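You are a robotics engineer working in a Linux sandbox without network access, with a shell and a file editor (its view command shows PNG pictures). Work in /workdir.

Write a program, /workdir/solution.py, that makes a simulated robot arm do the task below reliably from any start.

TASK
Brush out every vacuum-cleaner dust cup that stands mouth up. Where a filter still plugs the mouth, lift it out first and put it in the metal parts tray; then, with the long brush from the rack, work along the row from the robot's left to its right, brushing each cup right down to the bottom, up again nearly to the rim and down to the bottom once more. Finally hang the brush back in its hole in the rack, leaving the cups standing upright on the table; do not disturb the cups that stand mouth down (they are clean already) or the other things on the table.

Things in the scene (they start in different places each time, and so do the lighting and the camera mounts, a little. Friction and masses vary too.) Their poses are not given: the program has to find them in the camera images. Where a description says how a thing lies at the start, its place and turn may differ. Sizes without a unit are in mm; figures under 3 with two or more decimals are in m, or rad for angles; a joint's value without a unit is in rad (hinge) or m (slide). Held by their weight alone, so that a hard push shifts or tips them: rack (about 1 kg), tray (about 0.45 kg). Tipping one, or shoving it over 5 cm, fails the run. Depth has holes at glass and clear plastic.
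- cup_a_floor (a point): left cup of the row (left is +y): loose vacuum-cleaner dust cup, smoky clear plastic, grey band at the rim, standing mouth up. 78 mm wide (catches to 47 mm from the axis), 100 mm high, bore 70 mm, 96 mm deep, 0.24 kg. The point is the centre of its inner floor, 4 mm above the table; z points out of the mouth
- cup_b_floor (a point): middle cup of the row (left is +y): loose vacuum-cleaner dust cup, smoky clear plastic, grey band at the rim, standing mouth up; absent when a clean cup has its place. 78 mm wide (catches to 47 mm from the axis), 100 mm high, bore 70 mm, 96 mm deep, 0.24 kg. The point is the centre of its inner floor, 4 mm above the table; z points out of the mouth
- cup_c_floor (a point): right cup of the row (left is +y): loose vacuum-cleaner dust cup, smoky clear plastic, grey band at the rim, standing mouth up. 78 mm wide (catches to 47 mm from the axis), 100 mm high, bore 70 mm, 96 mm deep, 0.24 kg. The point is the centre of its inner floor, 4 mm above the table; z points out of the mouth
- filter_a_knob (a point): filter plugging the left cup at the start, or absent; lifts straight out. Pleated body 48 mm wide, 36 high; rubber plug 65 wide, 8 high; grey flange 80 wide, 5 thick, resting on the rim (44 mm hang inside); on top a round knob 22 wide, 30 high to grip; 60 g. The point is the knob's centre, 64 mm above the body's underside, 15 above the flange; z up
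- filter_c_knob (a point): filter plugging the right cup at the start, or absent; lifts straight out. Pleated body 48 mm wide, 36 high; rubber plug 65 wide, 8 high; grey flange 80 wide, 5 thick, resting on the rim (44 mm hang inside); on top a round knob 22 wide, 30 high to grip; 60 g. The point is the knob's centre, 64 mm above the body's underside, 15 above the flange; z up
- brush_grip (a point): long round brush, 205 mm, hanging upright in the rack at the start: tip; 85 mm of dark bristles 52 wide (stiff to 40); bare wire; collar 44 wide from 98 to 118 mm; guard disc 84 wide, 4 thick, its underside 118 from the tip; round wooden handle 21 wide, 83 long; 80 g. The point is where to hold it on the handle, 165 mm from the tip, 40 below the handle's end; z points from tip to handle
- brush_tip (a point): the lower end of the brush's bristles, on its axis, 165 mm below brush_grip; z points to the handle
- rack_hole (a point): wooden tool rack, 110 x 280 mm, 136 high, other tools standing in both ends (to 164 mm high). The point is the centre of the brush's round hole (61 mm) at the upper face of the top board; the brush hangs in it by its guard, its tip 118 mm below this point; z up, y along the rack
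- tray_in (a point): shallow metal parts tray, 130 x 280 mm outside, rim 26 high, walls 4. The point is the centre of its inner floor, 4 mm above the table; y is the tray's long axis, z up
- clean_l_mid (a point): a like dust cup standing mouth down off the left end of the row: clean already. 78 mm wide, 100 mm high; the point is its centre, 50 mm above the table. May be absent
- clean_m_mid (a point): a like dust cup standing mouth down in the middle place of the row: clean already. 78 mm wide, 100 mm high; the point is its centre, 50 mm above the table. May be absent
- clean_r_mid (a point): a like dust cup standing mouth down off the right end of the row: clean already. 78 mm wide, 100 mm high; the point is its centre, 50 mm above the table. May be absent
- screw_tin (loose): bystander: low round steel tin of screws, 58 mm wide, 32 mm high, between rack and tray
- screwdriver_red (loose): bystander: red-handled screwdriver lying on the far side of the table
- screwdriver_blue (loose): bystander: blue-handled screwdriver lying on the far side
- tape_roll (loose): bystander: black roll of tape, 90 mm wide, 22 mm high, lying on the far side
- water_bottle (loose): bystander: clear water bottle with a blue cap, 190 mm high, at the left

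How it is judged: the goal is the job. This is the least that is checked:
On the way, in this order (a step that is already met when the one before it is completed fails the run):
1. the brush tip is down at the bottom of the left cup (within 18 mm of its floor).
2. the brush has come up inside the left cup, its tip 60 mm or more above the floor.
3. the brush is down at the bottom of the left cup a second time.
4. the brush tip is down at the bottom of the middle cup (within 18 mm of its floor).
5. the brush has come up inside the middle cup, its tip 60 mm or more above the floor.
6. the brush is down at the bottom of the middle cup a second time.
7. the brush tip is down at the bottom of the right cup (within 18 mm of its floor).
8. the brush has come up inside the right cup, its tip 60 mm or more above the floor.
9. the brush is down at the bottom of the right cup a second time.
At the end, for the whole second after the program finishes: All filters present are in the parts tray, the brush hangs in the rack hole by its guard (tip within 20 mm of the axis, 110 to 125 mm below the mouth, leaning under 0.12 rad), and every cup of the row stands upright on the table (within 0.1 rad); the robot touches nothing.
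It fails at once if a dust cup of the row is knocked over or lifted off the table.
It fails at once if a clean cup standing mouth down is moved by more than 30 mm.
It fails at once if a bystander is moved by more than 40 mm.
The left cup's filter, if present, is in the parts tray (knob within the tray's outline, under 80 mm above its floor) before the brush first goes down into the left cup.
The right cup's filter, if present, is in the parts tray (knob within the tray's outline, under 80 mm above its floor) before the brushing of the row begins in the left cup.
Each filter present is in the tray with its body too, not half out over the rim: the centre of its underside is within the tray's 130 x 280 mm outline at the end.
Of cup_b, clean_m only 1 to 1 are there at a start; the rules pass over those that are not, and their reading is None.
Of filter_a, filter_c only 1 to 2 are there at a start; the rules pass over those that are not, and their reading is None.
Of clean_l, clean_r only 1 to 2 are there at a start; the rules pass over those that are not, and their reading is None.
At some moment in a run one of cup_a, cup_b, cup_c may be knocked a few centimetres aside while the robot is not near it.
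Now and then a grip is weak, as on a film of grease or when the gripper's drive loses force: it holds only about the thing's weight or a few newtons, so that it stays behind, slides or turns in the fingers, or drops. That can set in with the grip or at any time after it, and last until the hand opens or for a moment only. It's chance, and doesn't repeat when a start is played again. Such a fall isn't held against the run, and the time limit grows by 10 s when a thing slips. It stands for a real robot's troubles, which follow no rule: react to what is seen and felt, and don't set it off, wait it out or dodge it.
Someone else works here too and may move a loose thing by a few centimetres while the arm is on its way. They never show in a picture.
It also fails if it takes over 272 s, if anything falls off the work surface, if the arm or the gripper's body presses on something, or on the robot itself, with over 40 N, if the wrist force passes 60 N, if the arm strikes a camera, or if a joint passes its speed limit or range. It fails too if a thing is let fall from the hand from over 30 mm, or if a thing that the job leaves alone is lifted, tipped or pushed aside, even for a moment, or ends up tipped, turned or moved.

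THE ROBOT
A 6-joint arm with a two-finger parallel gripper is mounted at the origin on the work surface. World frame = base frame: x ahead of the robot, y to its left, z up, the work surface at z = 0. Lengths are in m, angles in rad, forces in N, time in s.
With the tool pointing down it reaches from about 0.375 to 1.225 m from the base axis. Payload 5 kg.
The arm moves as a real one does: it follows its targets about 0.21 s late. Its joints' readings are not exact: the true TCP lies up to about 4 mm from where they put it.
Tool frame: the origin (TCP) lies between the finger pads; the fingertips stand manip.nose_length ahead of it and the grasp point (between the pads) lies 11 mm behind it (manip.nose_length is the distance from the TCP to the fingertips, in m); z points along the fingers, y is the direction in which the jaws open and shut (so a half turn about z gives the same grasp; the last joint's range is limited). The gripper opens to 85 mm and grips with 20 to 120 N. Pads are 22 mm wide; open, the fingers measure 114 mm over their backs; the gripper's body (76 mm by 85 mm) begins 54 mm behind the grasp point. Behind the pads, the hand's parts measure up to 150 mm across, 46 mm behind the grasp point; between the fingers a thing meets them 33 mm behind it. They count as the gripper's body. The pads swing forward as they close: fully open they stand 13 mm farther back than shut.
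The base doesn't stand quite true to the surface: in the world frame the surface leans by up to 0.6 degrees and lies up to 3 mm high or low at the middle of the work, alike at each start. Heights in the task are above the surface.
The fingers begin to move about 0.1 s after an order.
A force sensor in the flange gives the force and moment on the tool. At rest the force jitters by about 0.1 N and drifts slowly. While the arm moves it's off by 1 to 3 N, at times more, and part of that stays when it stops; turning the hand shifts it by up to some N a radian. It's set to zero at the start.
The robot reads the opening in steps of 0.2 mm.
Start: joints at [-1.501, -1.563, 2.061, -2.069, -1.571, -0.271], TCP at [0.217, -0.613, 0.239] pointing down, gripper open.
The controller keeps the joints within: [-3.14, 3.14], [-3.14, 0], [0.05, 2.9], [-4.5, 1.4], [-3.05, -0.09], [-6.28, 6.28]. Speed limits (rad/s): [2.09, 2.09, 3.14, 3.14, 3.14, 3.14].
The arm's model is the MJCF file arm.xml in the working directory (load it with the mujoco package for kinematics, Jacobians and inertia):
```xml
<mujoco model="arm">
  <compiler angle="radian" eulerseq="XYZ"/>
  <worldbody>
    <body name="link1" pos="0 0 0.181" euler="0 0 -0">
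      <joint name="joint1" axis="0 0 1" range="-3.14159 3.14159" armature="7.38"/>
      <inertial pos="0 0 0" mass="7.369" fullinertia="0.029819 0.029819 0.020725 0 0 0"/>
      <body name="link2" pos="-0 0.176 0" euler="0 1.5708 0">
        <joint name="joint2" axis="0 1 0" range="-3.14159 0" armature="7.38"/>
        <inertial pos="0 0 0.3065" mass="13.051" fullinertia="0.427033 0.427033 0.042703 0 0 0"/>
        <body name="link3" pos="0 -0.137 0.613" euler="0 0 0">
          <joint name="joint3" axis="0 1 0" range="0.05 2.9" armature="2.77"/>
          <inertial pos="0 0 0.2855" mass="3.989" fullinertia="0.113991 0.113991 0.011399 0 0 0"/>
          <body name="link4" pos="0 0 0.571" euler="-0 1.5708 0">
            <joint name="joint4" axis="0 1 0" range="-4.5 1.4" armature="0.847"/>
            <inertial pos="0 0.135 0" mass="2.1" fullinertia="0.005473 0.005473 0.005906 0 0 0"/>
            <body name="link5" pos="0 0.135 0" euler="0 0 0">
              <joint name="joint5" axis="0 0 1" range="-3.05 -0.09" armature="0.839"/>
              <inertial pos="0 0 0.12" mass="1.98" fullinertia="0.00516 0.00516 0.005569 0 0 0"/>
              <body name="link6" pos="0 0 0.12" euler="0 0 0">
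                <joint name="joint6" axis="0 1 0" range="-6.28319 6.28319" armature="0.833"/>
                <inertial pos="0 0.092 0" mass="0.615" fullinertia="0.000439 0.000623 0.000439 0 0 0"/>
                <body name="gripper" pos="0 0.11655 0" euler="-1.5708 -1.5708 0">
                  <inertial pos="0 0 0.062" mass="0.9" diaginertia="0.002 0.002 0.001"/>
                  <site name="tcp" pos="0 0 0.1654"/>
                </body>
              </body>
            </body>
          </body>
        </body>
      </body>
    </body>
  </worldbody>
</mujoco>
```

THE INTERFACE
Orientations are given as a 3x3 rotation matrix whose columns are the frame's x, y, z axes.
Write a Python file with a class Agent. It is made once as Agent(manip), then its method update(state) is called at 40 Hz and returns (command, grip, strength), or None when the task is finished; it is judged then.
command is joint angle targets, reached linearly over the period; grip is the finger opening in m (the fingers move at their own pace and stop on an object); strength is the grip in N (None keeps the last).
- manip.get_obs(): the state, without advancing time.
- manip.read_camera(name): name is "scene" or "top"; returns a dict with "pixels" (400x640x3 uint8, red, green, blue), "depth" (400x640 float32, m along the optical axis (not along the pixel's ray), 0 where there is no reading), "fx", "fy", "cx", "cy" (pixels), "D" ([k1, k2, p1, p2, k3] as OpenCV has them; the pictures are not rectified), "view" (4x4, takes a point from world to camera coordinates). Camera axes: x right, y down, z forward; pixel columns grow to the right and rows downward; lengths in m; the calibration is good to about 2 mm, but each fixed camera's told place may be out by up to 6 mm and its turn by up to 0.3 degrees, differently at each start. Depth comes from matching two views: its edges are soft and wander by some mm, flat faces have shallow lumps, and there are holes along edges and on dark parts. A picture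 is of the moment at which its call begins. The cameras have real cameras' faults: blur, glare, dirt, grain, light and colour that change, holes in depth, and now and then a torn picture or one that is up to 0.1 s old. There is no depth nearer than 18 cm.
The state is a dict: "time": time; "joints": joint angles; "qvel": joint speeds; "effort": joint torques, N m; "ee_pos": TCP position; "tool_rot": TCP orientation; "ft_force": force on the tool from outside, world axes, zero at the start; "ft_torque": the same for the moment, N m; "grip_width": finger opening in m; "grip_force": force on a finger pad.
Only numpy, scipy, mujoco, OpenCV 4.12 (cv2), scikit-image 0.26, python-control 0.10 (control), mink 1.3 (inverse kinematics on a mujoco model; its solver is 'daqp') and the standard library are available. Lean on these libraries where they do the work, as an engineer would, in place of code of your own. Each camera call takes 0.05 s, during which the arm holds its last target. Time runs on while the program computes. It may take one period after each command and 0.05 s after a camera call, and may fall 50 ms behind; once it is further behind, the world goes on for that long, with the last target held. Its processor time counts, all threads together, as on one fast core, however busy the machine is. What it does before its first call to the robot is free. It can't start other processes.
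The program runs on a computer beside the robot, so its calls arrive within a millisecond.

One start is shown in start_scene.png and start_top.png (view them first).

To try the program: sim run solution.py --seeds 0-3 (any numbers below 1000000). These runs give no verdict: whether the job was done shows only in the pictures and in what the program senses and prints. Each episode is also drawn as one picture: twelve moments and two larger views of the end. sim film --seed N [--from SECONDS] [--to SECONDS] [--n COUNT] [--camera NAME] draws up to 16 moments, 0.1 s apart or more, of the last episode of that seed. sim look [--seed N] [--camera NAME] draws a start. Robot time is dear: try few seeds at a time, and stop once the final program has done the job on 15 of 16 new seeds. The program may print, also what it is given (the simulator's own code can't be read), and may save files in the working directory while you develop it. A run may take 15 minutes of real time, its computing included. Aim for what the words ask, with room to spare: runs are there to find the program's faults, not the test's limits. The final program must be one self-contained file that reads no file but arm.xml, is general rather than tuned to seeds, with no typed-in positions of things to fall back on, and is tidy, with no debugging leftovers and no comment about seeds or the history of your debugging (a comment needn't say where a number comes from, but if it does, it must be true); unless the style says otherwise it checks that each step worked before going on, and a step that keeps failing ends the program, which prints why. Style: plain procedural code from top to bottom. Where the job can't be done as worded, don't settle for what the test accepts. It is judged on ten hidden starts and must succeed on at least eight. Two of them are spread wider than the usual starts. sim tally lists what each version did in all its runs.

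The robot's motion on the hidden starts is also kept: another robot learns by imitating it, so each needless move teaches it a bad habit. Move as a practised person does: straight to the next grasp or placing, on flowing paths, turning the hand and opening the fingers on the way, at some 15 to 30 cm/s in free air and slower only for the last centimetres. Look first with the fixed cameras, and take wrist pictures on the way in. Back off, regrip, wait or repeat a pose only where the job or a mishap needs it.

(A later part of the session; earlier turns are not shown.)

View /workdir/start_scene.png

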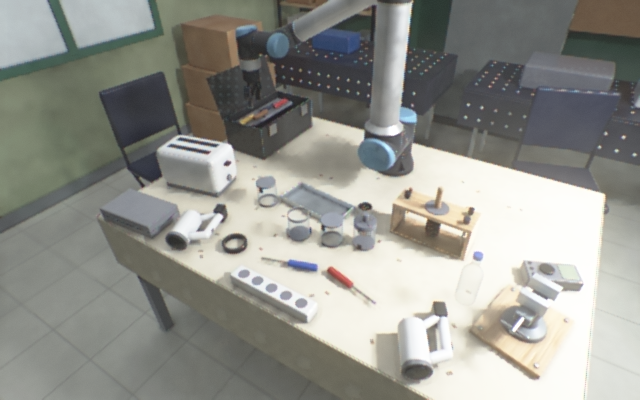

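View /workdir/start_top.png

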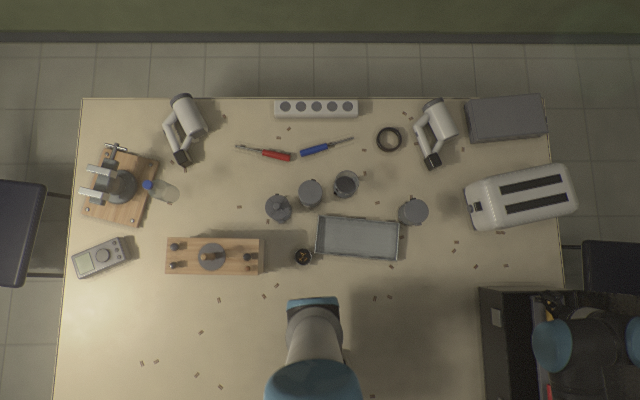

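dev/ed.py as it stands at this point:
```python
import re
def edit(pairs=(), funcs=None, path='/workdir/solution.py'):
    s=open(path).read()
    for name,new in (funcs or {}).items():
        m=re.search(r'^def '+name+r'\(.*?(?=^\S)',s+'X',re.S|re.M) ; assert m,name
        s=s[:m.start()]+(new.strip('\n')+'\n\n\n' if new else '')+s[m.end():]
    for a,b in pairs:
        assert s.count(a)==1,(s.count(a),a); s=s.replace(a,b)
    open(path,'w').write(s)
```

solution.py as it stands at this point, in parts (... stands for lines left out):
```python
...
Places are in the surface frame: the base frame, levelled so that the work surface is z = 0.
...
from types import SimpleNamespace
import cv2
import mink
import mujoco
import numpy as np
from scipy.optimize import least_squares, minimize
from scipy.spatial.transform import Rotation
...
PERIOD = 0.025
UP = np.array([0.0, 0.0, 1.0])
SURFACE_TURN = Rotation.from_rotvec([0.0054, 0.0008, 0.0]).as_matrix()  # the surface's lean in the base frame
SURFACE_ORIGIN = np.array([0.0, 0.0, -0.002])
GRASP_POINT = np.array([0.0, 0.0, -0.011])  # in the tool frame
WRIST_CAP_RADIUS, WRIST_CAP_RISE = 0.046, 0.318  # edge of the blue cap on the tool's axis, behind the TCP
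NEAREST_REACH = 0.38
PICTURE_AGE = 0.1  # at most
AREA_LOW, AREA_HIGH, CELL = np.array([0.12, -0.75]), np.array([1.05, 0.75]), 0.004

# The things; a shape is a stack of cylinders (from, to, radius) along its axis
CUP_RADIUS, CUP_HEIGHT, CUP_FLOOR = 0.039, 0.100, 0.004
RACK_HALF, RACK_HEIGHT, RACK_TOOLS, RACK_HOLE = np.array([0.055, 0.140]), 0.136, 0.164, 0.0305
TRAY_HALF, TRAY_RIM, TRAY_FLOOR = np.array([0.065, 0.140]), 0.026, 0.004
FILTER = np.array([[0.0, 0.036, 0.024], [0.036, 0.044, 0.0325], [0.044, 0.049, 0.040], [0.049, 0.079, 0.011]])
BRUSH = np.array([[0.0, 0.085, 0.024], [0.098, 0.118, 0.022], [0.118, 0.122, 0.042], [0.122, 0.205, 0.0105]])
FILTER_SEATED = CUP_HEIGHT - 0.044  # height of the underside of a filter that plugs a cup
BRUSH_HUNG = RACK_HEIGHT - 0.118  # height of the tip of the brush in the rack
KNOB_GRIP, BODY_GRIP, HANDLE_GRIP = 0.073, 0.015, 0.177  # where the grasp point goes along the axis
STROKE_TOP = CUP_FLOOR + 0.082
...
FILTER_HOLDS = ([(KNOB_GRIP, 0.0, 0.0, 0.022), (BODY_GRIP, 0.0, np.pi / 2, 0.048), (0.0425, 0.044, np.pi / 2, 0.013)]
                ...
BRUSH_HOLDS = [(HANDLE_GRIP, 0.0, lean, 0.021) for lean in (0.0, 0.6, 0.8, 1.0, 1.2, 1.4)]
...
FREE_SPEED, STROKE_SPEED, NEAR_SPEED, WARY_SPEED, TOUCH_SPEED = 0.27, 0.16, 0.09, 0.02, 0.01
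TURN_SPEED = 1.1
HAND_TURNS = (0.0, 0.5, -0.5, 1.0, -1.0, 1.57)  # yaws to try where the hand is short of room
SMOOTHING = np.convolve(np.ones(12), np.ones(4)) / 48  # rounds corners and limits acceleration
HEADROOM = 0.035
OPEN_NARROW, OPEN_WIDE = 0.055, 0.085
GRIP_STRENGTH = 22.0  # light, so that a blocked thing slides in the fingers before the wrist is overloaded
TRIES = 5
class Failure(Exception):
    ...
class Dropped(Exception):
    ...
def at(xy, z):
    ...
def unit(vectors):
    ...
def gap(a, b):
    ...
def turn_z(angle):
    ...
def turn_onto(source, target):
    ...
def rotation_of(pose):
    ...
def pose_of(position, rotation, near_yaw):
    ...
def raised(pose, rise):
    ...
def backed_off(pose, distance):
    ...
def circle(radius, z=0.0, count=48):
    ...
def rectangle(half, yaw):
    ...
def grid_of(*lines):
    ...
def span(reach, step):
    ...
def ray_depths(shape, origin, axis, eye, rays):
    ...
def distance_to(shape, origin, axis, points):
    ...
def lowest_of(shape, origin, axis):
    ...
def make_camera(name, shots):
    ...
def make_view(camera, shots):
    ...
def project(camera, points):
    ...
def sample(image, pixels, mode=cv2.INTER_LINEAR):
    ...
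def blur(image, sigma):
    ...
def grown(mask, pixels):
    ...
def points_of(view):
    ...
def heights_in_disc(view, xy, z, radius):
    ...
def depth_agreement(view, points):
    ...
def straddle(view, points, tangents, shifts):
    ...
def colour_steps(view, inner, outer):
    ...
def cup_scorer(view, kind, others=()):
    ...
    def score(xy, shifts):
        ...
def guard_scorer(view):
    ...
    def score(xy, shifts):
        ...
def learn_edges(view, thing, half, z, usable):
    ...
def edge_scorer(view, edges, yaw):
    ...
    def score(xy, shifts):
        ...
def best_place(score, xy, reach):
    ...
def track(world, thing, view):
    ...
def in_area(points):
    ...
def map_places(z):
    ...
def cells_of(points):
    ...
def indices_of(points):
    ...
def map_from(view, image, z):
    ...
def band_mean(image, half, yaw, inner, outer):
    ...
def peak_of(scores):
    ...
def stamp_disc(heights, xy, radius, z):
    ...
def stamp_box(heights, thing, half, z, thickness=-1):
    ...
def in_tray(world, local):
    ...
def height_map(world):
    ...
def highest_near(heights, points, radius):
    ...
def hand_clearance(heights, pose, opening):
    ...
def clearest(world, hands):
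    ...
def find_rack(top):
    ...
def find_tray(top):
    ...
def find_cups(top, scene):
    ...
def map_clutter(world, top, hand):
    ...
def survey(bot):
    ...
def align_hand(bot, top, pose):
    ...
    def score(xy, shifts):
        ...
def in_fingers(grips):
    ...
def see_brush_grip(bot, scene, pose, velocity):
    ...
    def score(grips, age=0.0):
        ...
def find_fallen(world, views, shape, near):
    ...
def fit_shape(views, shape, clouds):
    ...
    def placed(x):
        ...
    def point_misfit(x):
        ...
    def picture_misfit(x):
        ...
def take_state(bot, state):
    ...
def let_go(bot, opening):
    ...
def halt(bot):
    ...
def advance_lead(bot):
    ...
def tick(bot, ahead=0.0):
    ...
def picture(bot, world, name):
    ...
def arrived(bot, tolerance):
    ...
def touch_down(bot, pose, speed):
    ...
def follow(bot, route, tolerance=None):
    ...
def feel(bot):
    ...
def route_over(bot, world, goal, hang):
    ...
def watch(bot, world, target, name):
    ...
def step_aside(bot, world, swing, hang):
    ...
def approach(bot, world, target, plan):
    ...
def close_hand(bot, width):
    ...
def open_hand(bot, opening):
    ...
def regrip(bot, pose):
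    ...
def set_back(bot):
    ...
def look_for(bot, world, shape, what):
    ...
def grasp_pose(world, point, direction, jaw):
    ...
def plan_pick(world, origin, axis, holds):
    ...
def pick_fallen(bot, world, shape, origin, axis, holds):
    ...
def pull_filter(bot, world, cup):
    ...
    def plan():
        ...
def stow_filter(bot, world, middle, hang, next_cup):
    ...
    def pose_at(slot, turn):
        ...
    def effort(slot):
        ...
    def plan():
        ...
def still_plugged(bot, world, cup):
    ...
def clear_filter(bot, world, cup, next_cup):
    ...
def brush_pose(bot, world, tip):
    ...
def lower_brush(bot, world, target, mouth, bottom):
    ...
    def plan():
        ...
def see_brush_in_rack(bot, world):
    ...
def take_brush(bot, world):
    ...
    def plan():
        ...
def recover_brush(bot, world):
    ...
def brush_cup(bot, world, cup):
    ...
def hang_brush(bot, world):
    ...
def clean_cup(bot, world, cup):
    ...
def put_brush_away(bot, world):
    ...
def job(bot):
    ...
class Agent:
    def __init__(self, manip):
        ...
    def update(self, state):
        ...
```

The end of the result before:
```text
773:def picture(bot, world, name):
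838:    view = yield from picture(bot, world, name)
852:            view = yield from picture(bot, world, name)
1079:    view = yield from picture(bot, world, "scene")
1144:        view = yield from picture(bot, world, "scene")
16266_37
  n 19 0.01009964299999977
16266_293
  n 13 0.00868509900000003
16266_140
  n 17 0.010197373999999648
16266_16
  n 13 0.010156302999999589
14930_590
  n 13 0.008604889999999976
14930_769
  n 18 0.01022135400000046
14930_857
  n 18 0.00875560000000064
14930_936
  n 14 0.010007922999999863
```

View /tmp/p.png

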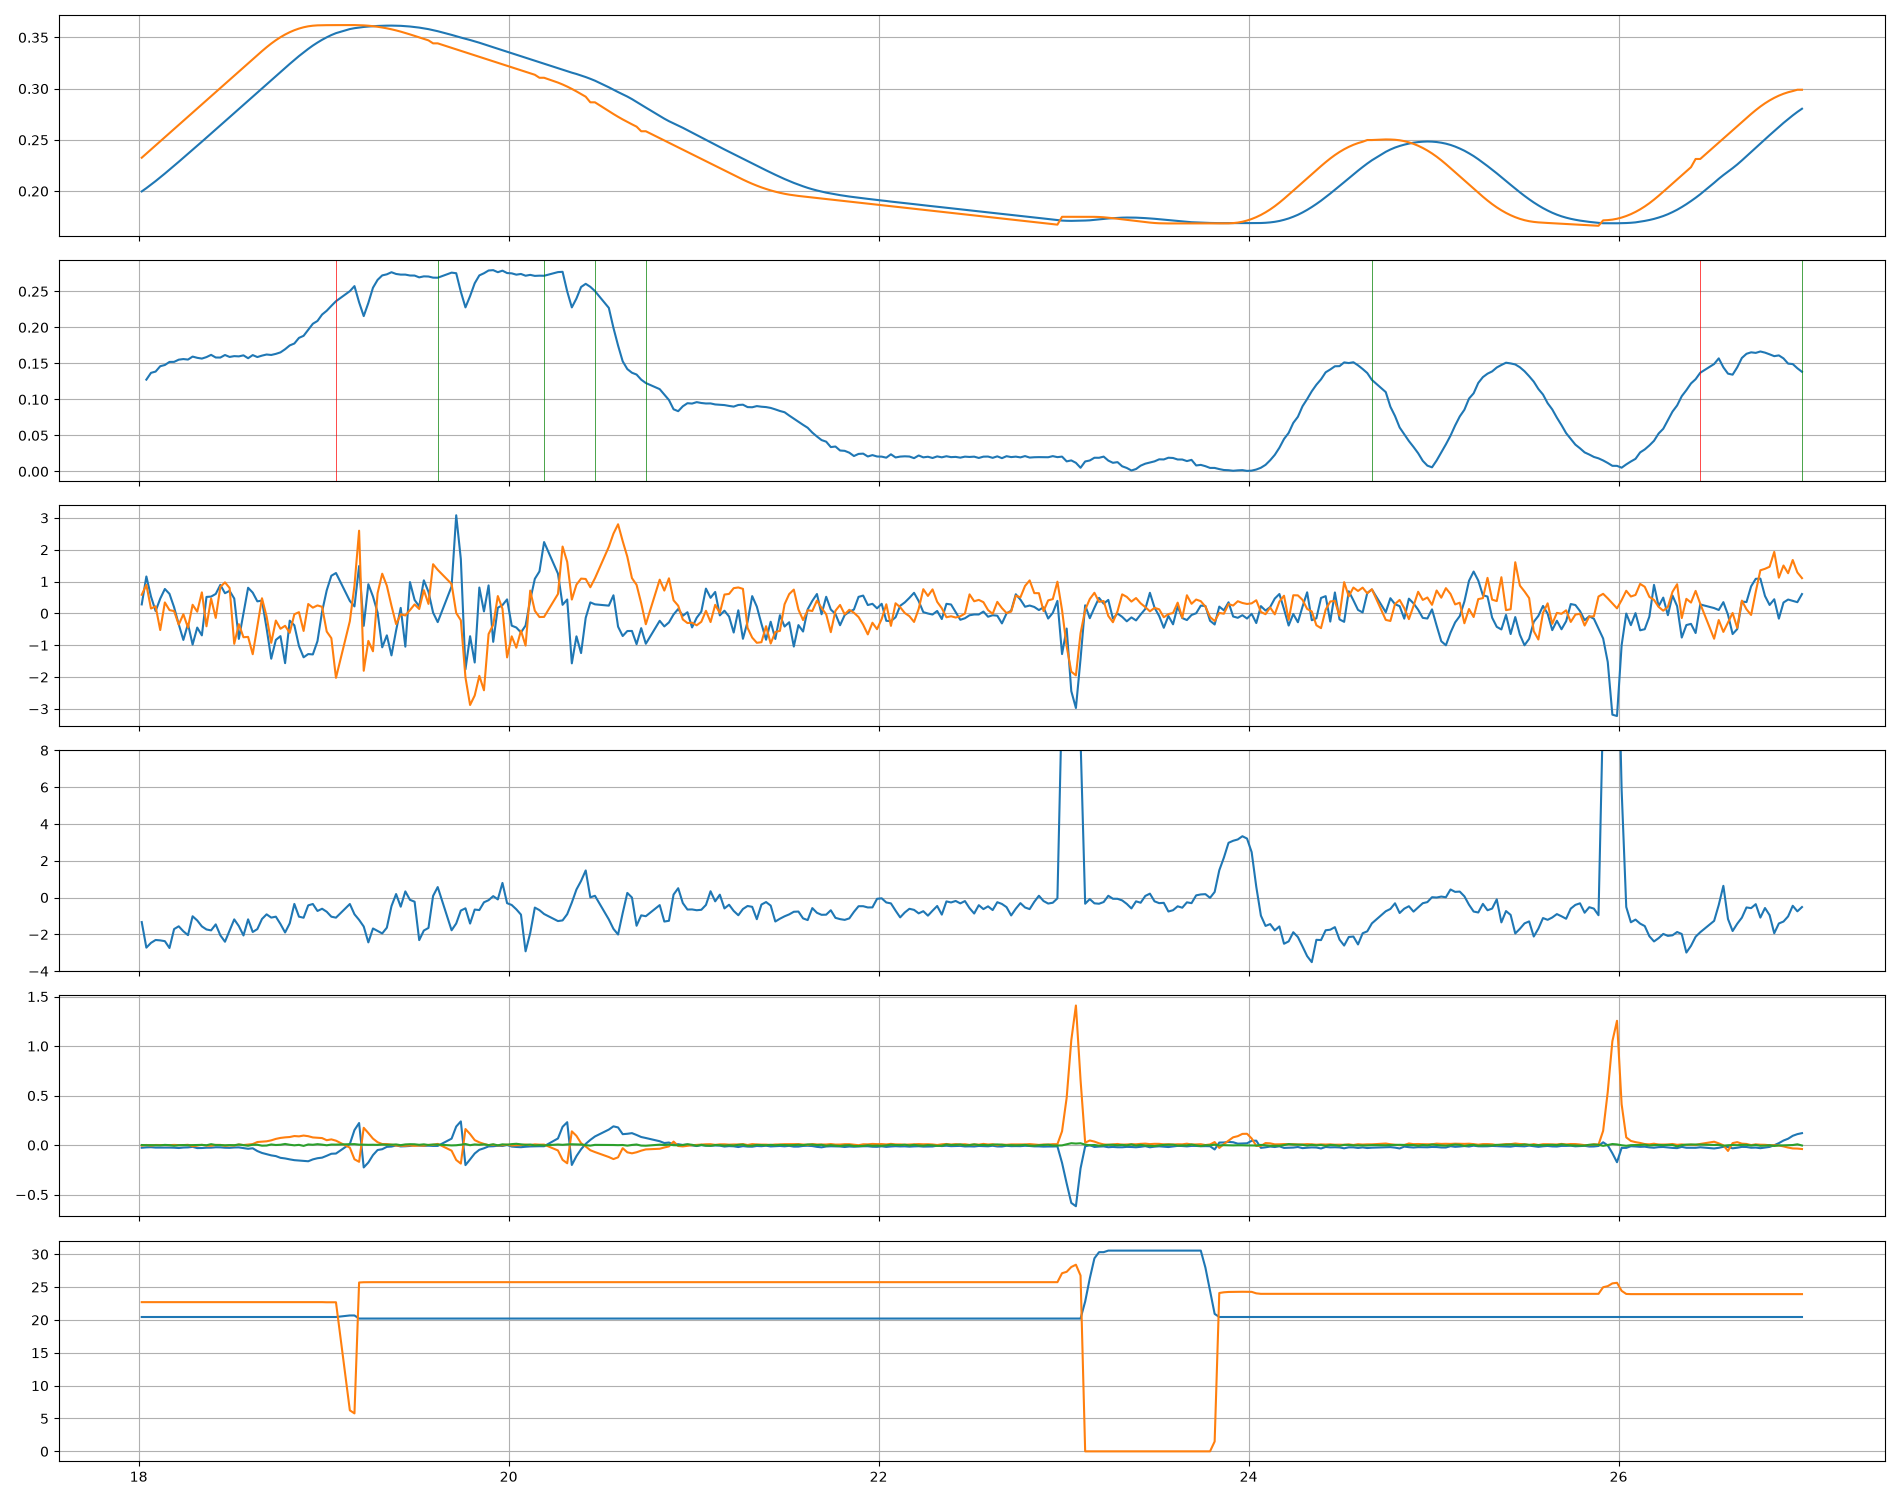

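```bash
cd /workdir && python - <<'E'
import ast,re
s=open('solution.py').read(); t=ast.parse(s)
names=[n.name for n in t.body if isinstance(n,(ast.FunctionDef,ast.ClassDef))]+[x.id for n in t.body if isinstance(n,ast.Assign) for x in ast.walk(n.targets[0]) if isinstance(x,ast.Name)]
print('unused:',[n for n in names if len(re.findall(r'\b'+n+r'\b',s))<2])
for f in ast.walk(t):
    if isinstance(f,ast.FunctionDef):
        st={x.id for x in ast.walk(f) if isinstance(x,ast.Name) and isinstance(x.ctx,ast.Store)}|{a.arg for a in f.args.args}
        ld={x.id for x in ast.walk(f) if isinstance(x,ast.Name) and isinstance(x.ctx,ast.Load)}
        if st-ld-{'_'}: print(f.name,st-ld)
E
```

```text
unused: ['Agent', 'RACK_HOLE']
```

```bash
cd /workdir && python - <<'E'
import sys; sys.path.insert(0,'dev')
from ed import edit
edit(pairs=[('RACK_HALF, RACK_HEIGHT, RACK_TOOLS, RACK_HOLE = np.array([0.055, 0.140]), 0.136, 0.164, 0.0305','RACK_HALF, RACK_HEIGHT, RACK_TOOLS = np.array([0.055, 0.140]), 0.136, 0.164')])
E
sim run solution.py --seeds 200-203
```

```text
seed 200: ran (42.78 s, 0.68 s of it while the program computed)
  peaks (forces smoothed over 0.04 s; joint_speed as a share of its limit): {'wrist_N': 27.04, 'joint_speed': 0.3}
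  printed:
    done: 2 filter(s) in the tray, 3 cups brushed, the brush hangs in the rack
seed 201: ran (29.98 s, 0.73 s of it while the program computed)
  peaks (forces smoothed over 0.04 s; joint_speed as a share of its limit): {'wrist_N': 20.27, 'joint_speed': 0.27}; upsets: ['cup_c knocked at 10.5 s']
  printed:
    done: 1 filter(s) in the tray, 2 cups brushed, the brush hangs in the rack
seed 202: ran (36.25 s, 0.78 s of it while the program computed)
  peaks (forces smoothed over 0.04 s; joint_speed as a share of its limit): {'wrist_N': 23.18, 'joint_speed': 0.28}; upsets: ['cup_a knocked at 32.6 s']
  printed:
    done: 2 filter(s) in the tray, 2 cups brushed, the brush hangs in the rack
seed 203: ran (35.7 s, 0.7 s of it while the program computed)
  peaks (forces smoothed over 0.04 s; joint_speed as a share of its limit): {'wrist_N': 21.32, 'joint_speed': 0.3}; upsets: ['cup_c knocked at 14.2 s']
  printed:
    done: 1 filter(s) in the tray, 3 cups brushed, the brush hangs in the rack
seed 200 drawn, picture: /workdir/pics/film_78_200.png
seed 201 drawn, picture: /workdir/pics/film_78_201.png
seed 202 drawn, picture: /workdir/pics/film_78_202.png
seed 203 drawn, picture: /workdir/pics/film_78_203.png
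4 run
```

View /workdir/pics/film_78_200.png

View /workdir/pics/film_78_201.png

View /workdir/pics/film_78_202.png

View /workdir/pics/film_78_203.png

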